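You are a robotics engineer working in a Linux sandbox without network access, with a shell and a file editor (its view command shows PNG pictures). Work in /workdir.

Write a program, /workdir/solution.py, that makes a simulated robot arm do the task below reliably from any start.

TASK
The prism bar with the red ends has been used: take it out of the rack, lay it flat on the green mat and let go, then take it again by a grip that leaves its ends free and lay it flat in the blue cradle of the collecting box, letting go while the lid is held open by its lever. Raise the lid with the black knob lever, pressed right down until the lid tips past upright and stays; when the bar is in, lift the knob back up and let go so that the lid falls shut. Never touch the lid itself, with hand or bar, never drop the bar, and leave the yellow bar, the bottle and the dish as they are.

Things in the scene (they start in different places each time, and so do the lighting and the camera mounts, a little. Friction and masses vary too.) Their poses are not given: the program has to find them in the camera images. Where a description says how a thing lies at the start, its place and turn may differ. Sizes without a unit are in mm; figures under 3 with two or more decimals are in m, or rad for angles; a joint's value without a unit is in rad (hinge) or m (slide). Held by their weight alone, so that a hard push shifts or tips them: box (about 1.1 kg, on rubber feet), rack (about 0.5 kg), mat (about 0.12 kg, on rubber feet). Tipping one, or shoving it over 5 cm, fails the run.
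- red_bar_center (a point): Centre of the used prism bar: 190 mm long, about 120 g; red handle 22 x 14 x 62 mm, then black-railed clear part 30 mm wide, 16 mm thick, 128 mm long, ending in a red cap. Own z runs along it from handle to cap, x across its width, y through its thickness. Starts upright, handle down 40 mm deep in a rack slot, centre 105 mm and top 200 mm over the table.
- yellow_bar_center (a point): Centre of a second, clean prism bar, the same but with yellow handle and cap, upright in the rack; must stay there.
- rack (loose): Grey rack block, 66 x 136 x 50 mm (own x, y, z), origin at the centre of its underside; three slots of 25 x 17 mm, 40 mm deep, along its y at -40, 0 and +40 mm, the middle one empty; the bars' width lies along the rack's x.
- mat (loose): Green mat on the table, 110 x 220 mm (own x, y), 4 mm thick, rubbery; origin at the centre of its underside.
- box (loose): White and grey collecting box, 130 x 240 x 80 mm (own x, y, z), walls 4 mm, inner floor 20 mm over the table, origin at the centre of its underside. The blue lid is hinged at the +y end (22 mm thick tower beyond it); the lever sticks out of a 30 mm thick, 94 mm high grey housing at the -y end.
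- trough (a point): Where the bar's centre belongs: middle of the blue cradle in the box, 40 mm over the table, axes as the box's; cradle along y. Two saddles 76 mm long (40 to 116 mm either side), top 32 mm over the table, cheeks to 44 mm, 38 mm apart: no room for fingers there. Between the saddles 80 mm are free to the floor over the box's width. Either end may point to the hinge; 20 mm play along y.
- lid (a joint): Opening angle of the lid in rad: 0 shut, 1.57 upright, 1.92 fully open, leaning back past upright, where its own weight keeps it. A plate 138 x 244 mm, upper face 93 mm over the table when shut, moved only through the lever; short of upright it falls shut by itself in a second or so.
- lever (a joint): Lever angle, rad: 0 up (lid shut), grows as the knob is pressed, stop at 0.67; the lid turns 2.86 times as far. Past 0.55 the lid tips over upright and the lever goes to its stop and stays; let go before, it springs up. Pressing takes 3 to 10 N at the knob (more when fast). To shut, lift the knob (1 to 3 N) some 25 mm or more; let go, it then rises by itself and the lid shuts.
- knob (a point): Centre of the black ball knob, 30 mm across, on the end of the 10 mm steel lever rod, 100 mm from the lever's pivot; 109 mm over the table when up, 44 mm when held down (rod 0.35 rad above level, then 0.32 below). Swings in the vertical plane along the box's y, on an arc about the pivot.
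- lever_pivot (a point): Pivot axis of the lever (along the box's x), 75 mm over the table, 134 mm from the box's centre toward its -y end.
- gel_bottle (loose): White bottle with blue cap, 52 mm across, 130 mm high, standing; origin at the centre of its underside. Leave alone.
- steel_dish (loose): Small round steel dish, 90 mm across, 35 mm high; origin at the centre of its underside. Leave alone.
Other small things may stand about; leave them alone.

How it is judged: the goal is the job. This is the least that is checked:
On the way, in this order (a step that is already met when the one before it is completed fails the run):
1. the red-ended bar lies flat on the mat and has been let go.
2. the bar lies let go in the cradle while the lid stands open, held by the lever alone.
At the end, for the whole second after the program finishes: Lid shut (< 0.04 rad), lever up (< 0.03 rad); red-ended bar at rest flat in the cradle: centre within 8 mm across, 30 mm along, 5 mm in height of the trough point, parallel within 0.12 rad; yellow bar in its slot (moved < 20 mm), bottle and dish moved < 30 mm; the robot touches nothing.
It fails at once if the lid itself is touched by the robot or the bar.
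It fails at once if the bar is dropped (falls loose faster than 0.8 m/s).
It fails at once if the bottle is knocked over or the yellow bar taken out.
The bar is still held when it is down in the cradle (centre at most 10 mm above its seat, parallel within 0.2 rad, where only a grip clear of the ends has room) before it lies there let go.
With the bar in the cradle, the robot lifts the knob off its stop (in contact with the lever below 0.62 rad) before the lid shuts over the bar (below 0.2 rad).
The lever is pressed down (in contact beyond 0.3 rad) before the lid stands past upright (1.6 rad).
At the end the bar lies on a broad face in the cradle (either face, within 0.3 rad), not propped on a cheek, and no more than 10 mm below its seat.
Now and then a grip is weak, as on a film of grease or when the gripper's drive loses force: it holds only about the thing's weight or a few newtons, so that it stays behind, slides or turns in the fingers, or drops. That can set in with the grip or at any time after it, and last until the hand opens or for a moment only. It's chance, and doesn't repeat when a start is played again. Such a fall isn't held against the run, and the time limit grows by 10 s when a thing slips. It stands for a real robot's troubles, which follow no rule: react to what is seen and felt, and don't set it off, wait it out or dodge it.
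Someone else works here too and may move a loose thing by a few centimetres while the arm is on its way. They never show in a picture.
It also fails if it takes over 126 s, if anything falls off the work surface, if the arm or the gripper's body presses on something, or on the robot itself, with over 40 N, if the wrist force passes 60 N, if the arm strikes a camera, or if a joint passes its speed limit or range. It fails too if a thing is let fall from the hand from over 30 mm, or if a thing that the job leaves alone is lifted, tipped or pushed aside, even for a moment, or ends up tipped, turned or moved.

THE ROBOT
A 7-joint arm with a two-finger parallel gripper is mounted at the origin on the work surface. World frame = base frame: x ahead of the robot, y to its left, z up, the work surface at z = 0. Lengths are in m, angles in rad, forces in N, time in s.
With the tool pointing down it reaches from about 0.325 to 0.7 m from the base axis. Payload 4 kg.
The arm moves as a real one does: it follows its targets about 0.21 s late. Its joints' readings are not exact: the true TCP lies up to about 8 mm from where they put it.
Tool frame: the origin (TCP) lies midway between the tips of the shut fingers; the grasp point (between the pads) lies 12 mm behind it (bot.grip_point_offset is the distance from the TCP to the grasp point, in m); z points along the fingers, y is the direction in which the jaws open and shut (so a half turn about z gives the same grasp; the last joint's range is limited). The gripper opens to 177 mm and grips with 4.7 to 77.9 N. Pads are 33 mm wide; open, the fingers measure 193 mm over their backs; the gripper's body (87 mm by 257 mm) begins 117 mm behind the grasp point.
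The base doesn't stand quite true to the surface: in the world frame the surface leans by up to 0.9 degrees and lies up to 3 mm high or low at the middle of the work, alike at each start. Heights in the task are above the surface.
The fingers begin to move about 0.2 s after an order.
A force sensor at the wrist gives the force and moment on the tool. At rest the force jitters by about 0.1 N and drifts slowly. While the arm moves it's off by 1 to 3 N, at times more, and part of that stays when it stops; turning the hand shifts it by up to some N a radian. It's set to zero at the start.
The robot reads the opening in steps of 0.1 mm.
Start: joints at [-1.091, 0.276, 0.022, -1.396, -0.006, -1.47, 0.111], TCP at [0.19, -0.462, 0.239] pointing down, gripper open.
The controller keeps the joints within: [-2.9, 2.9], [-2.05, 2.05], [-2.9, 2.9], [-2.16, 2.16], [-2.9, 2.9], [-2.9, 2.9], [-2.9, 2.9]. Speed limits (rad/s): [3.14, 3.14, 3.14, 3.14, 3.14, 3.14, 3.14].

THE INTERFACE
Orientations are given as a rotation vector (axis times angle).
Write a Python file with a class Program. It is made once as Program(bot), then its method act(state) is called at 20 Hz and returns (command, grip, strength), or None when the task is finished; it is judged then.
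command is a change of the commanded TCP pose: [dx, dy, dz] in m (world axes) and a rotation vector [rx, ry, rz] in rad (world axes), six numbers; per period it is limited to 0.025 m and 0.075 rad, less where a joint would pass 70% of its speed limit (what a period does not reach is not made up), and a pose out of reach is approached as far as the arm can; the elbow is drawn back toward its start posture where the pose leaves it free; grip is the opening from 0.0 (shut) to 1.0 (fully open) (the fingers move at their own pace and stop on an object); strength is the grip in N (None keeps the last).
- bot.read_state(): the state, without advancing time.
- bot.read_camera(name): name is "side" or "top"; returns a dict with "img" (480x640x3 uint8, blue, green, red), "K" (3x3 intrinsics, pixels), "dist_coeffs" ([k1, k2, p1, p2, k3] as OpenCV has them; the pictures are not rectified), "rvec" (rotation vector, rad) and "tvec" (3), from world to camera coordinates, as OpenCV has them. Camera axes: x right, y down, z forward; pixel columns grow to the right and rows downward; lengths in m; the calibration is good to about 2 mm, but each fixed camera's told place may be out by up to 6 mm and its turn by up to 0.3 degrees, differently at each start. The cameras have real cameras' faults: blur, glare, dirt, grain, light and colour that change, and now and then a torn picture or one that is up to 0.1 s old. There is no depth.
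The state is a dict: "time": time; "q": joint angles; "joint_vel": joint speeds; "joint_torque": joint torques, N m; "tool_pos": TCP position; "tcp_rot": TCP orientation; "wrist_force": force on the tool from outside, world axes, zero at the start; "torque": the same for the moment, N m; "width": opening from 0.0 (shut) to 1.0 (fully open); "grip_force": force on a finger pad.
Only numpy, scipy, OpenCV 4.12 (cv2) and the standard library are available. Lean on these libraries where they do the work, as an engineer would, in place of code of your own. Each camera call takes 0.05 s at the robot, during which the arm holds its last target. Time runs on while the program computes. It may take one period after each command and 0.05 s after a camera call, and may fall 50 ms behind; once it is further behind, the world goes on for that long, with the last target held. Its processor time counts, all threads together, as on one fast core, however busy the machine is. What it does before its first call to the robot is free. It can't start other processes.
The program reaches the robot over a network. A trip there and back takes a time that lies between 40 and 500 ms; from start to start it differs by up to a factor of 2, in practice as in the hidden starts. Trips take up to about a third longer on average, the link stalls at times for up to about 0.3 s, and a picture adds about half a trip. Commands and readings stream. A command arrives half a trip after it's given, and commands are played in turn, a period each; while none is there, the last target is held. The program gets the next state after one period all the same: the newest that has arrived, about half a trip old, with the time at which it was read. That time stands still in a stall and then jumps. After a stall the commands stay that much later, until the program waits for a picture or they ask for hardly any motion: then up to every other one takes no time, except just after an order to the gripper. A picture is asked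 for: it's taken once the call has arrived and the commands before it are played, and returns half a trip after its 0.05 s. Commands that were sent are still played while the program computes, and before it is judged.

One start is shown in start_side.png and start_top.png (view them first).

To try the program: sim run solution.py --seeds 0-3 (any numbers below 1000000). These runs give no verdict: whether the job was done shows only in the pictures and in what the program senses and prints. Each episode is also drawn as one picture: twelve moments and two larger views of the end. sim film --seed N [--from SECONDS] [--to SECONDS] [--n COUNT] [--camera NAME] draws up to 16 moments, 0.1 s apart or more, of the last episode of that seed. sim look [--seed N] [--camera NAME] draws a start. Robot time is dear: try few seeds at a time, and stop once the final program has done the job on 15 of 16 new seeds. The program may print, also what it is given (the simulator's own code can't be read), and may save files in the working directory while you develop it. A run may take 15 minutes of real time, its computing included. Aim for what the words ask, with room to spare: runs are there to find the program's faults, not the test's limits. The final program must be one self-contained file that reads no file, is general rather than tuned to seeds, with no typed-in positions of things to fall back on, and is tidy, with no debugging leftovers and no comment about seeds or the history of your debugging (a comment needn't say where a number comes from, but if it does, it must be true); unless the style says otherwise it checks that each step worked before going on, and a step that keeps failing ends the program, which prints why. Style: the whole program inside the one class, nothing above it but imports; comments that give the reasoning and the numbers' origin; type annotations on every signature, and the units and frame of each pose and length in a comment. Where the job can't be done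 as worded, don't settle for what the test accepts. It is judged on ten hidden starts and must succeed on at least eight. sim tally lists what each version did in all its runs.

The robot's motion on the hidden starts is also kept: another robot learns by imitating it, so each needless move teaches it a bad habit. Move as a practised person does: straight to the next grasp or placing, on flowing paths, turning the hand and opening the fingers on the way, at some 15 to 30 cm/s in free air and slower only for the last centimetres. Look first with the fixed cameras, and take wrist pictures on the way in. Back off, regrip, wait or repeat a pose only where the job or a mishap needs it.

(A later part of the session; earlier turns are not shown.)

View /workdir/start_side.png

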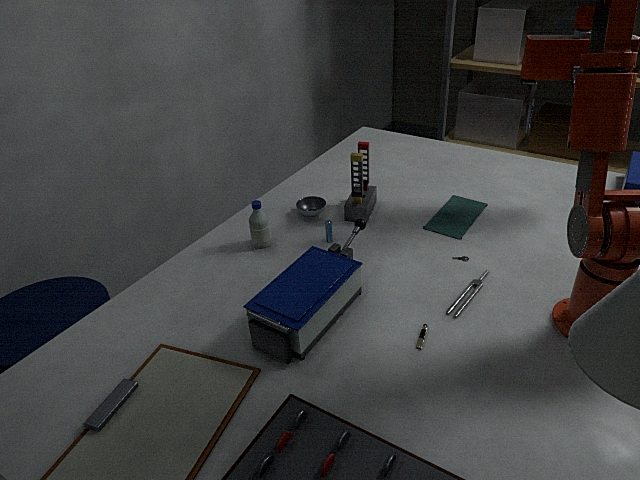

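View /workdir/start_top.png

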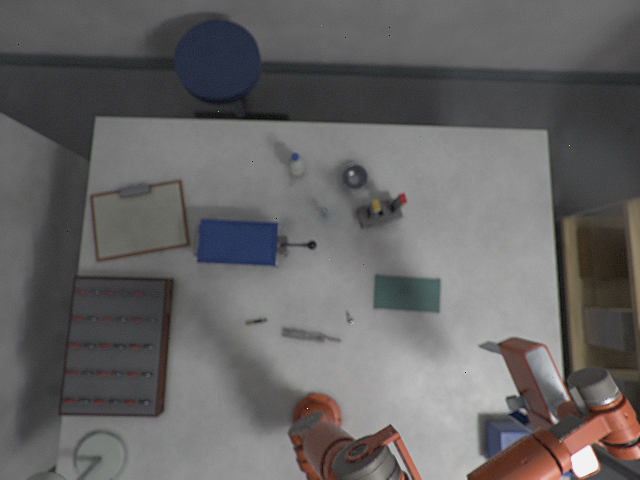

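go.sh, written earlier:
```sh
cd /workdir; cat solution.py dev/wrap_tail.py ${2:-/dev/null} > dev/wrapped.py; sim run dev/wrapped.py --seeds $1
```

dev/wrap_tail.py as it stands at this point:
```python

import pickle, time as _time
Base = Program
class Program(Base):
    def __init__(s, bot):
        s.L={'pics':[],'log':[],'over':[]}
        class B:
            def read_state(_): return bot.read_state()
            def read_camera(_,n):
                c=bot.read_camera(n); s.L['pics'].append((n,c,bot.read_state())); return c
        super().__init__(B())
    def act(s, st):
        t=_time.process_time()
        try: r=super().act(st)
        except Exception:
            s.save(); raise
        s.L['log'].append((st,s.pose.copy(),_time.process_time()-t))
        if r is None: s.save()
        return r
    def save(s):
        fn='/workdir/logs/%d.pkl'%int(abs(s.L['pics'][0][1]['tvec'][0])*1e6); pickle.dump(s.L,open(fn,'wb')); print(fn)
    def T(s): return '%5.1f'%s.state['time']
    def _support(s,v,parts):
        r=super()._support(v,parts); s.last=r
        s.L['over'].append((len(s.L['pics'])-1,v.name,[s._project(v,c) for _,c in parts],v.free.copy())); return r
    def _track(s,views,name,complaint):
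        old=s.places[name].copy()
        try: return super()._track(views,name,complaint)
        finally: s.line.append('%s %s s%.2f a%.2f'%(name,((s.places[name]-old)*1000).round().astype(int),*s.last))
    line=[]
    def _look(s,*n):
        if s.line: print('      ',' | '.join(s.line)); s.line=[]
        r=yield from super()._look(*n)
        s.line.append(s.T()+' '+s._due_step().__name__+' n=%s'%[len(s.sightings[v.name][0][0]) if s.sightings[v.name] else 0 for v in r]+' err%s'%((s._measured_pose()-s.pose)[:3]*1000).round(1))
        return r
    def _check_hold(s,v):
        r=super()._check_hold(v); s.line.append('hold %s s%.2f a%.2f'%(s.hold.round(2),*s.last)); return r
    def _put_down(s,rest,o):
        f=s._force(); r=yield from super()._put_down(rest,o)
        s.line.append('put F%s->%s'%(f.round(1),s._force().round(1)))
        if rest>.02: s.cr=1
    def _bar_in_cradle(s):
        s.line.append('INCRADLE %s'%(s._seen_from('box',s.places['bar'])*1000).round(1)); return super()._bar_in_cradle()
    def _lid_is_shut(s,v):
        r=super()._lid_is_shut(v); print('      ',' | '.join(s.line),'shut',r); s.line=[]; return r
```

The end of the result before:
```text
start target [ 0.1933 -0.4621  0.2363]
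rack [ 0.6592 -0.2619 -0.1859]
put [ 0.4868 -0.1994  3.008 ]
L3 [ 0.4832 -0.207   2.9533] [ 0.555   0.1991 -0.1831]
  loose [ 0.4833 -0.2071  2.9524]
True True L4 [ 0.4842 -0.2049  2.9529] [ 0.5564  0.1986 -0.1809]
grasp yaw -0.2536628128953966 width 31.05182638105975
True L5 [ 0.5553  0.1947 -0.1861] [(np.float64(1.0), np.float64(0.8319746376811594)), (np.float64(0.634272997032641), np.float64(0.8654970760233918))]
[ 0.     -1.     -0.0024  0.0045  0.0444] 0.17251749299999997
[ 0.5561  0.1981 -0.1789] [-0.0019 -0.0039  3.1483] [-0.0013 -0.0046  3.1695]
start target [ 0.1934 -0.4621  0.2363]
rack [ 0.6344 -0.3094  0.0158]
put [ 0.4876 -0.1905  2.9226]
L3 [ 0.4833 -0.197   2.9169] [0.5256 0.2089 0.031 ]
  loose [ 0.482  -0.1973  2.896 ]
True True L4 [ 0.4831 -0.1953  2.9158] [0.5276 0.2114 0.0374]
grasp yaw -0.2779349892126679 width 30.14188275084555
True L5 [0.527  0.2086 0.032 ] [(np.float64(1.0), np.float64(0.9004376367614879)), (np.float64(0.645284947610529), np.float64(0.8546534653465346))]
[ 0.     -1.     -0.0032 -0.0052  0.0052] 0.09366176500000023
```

```bash
cd /workdir; sed -i "s/s.hold.round(2)/s.hold.round(3)/; s/(s._seen_from('box',s.places\['bar'\])\*1000).round(1)/((s._seen_from('box',s.places['bar'])+[0,0,1.5708])%[1e9,1e9,np.pi]*[0,0,1e3]-[0,0,1571]+s._seen_from('box',s.places['bar'])*[1e3,1e3,0]).round(1)/" dev/wrap_tail.py; echo 'np.set_printoptions(suppress=True)' >> dev/wrap_tail.py; bash dev/go.sh 3-4; bash dev/go.sh 10-11
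```

```text
seed 3: ran (39.98 s, 0.74 s of it while the program computed)
  peaks (forces smoothed over 0.04 s; joint_speed as a share of its limit): {'wrist_N': 8.23, 'joint_speed': 0.53}; upsets: ['mat was moved 25 mm at 2.4 s']
  printed:
             4.2 _lay_on_mat n=[129] err[ 0.9 -0.1  0.9] | rack [-1  2 -1] s1.00 a0.96
            10.3 _lay_on_mat n=[152] err[1.5 2.5 0.2] | mat [-12  27   2] s0.80 a0.83 | hold [-0.5   -1.    -0.003  0.003 -0.018] s0.64 a0.88 | put F[ 0.1 -1.  -1.4]->[ 0.2 -0.5 -0.1]
            15.2 _open_lid n=[126] err[ 0.7 -0.1  0.3] | box [ 0  3 -3] s0.77 a0.98 | mat [-1 -1 -2] s1.00 a0.84 | bar [0 0 1] s1.00 a0.89
            19.6 _lay_in_cradle n=[79] err[-1.   0.1  0.3] | box [1 2 7] s1.00 a0.92 | bar [-1  1  0] s0.33 a0.96
            25.3 _lay_in_cradle n=[192, 99] err[0.6 0.1 0.1] | box [-1 -1 -8] s0.64 a0.85 | hold [ 0.    -1.    -0.001 -0.008 -0.005] s0.29 a0.78 | put F[ 0.4 -0.6 -1.8]->[ 0.4 -0.4 -0.5]
            31.4 _shut_lid n=[109] err[-0.3  0.8  0.2] | box [1 1 8] s1.00 a0.84 | bar [-2  0  4] s1.00 a0.99 | INCRADLE [-2.8 -0.4 -4.2]
            38.4 _shut_lid n=[170] err[-0.3  0.  -0.3] shut True
    Done: the bar lies in the cradle and the lid is shut.
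    /workdir/logs/12601.pkl
seed 4: ran (38.12 s, 0.86 s of it while the program computed)
  peaks (forces smoothed over 0.04 s; joint_speed as a share of its limit): {'wrist_N': 10.43, 'joint_speed': 0.38}
  printed:
             3.4 _lay_on_mat n=[103] err[0.9 0.1 0.9] | rack [ 3 -4  0] s1.00 a0.90
             9.4 _lay_on_mat n=[181] err[0.7 1.7 1.2] | mat [ 1 -3  1] s0.36 a0.81 | hold [0.68  1.    0.001 0.002 0.006] s0.66 a0.90 | put F[-0.4  2.4 -1. ]->[-0.4  1.9 -0.3]
            14.1 _open_lid n=[132] err[ 0.4 -0.5 -0.2] | box [ 2 -3  0] s0.53 a0.98 | mat [ 1 -1  1] s1.00 a0.76 | bar [ 0 -1 -3] s1.00 a0.91
            18.8 _lay_in_cradle n=[95] err[-0.4  0.8  0.3] | box [ 1 -2  1] s1.00 a0.97 | bar [ 1  0 -1] s0.31 a0.90
            24.4 _lay_in_cradle n=[172, 128] err[ 0.5 -0.2  0.2] | box [-3  3  2] s0.60 a0.93 | hold [0.    1.    0.    0.003 0.003] s0.66 a0.97 | put F[-0.3  1.4 -1.1]->[-0.5  2.   0.2]
            29.8 _shut_lid n=[84] err[-0.3 -0.1  0.3] | box [ 2  0 -2] s1.00 a0.91 | bar [0 1 0] s1.00 a0.93 | INCRADLE [-1.6  0.4  1.2]
            36.6 _shut_lid n=[176] err[-0.5  0.4 -0.6] shut True
    Done: the bar lies in the cradle and the lid is shut.
    /workdir/logs/7767.pkl
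seed 3 drawn, picture: /workdir/pics/film_34_3.png
seed 4 drawn, picture: /workdir/pics/film_34_4.png
2 run
seed 10: ran (37.73 s, 0.74 s of it while the program computed)
  peaks (forces smoothed over 0.04 s; joint_speed as a share of its limit): {'wrist_N': 8.04, 'joint_speed': 0.48}
  printed:
             3.5 _lay_on_mat n=[169] err[ 0.1 -0.8  1. ] | rack [ 2 -2  0] s0.51 a0.86
             8.9 _lay_on_mat n=[192] err[1.4 1.2 0.4] | mat [ 2 -4  0] s1.00 a0.86 | hold [-0.98  -1.     0.077  0.006 -0.008] s0.85 a0.84 | put F[ 0.5  0.6 -0.7]->[0.4 1.1 1.5]
            13.8 _open_lid n=[101] err[-0.1  0.4  0.1] | box [2 0 1] s0.88 a0.99 | mat [0 1 0] s1.00 a0.82 | bar [ 0  2 -1] s1.00 a0.91
            18.3 _lay_in_cradle n=[91] err[-0.3  0.6  0.3] | box [ 1 -1 -2] s1.00 a0.97 | bar [ 1  0 -1] s0.65 a0.96
            23.8 _lay_in_cradle n=[160, 105] err[ 0.4 -0.   0.1] | box [-2 -1 -5] s0.78 a0.97 | hold [-0.1   -1.    -0.     0.006  0.002] s0.30 a0.82 | put F[ 0.5  0.5 -1.2]->[ 0.2  0.7 -0.2]
            29.6 _shut_lid n=[102] err[-0.1  0.5  0.3] | box [2 2 3] s1.00 a0.93 | bar [-2  1  2] s1.00 a1.00 | INCRADLE [-3.  -1.1 -1.1]
            36.2 _shut_lid n=[151] err[-0.3 -0.1 -0.4] shut True
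    Done: the bar lies in the cradle and the lid is shut.
    /workdir/logs/47799.pkl
seed 11: ran (77.41 s, 1.54 s of it while the program computed)
  peaks (forces smoothed over 0.04 s; joint_speed as a share of its limit): {'wrist_N': 26.74, 'joint_speed': 0.44}
  printed:
             3.5 _lay_on_mat n=[172] err[ 0.2 -0.6  1. ] | rack [  2  -1 100] s0.53 a0.67
             9.1 _lay_on_mat n=[175] err[1.2 1.1 0.4] | mat [ 5 -3 -2] s1.00 a0.87 | hold [-0.92  -1.     0.077  0.055 -0.011] s0.85 a0.46 | put F[-1.2 -1.3 -3.7]->[-0.8 -1.7 -1.6]
            15.3 _open_lid n=[115] err[0.3 0.3 0.3] | box [ 5 -2  2] s0.63 a0.98 | mat [ 0 -1 -1] s1.00 a0.81 | bar [ 0 -2  0] s1.00 a0.84
            20.3 _lay_in_cradle n=[74] err[-0.2  0.7  0.4] | box [ 1 -1  2] s1.00 a0.97 | bar [ 1  2 -1] s0.63 a0.90
    29.4 s, lay in cradle: the bar did not go down into the cradle
    30.5 s, lay on mat: the hand met something in its way
            26.4 _lay_in_cradle n=[93, 119] err[ 0.4 -0.2  0.1] | box [3 5 9] s0.65 a0.91 | hold [ 0.    -1.     0.002  0.032 -0.052] s0.29 a0.99
            34.5 _lay_on_mat n=[109] err[-0.2  1.3  0.1] | mat [ 0  0 -3] s0.69 a0.80 | hold [ 0.    -1.     0.002  0.034 -0.003] s0.66 a0.76 | put F[-0.8 -1.  -1.1]->[-0.8 -0.4 -0.1]
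            38.2 _lay_in_cradle n=[51] err[ 0.9  1.5 -0.4] | box [-3 -4 -6] s1.00 a0.97 | bar [ 0 -2 -1] s0.65 a0.90
    47.4 s, lay in cradle: the bar did not go down into the cradle
    48.4 s, lay on mat: the hand met something in its way
            44.2 _lay_in_cradle n=[97, 124] err[ 0.5 -0.4  0.1] | box [ 4  3 -1] s0.65 a0.90 | hold [ 0.    -1.     0.     0.038 -0.052] s0.29 a0.94
            52.5 _lay_on_mat n=[73] err[-0.5  2.1  0.1] | mat [ 0  2 -1] s0.67 a0.82 | hold [ 0.    -1.     0.001  0.04   0.001] s0.62 a0.76 | put F[-0.8 -0.3 -0.4]->[-0.6 -0.2 -0.2]
            56.5 _lay_in_cradle n=[58] err[-0.1  1.3 -0.4] | box [-4 -4 -1] s1.00 a0.97 | bar [ 0 -3 -1] s0.67 a0.86
            62.5 _lay_in_cradle n=[100, 121] err[0.2 0.1 0. ] | box [ 2  4 -1] s0.64 a0.90 | hold [ 0.    -1.    -0.     0.026 -0.042] s0.32 a0.81 | put F[-3.   1.6  1.7]->[-0.7  0.5  0.3]
            69.2 _shut_lid n=[87] err[-0.6  0.5  0.2] | box [-2 -3  3] s1.00 a0.90 | bar [-2  0  5] s1.00 a0.92 | INCRADLE [-0.8  3.   2.2]
            75.9 _shut_lid n=[178] err[-0.3  0.5 -0.7] shut True
    Done: the bar lies in the cradle and the lid is shut.
    /workdir/logs/22089.pkl
seed 10 drawn, picture: /workdir/pics/film_36_10.png
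seed 11 drawn, picture: /workdir/pics/film_36_11.png
2 run
```

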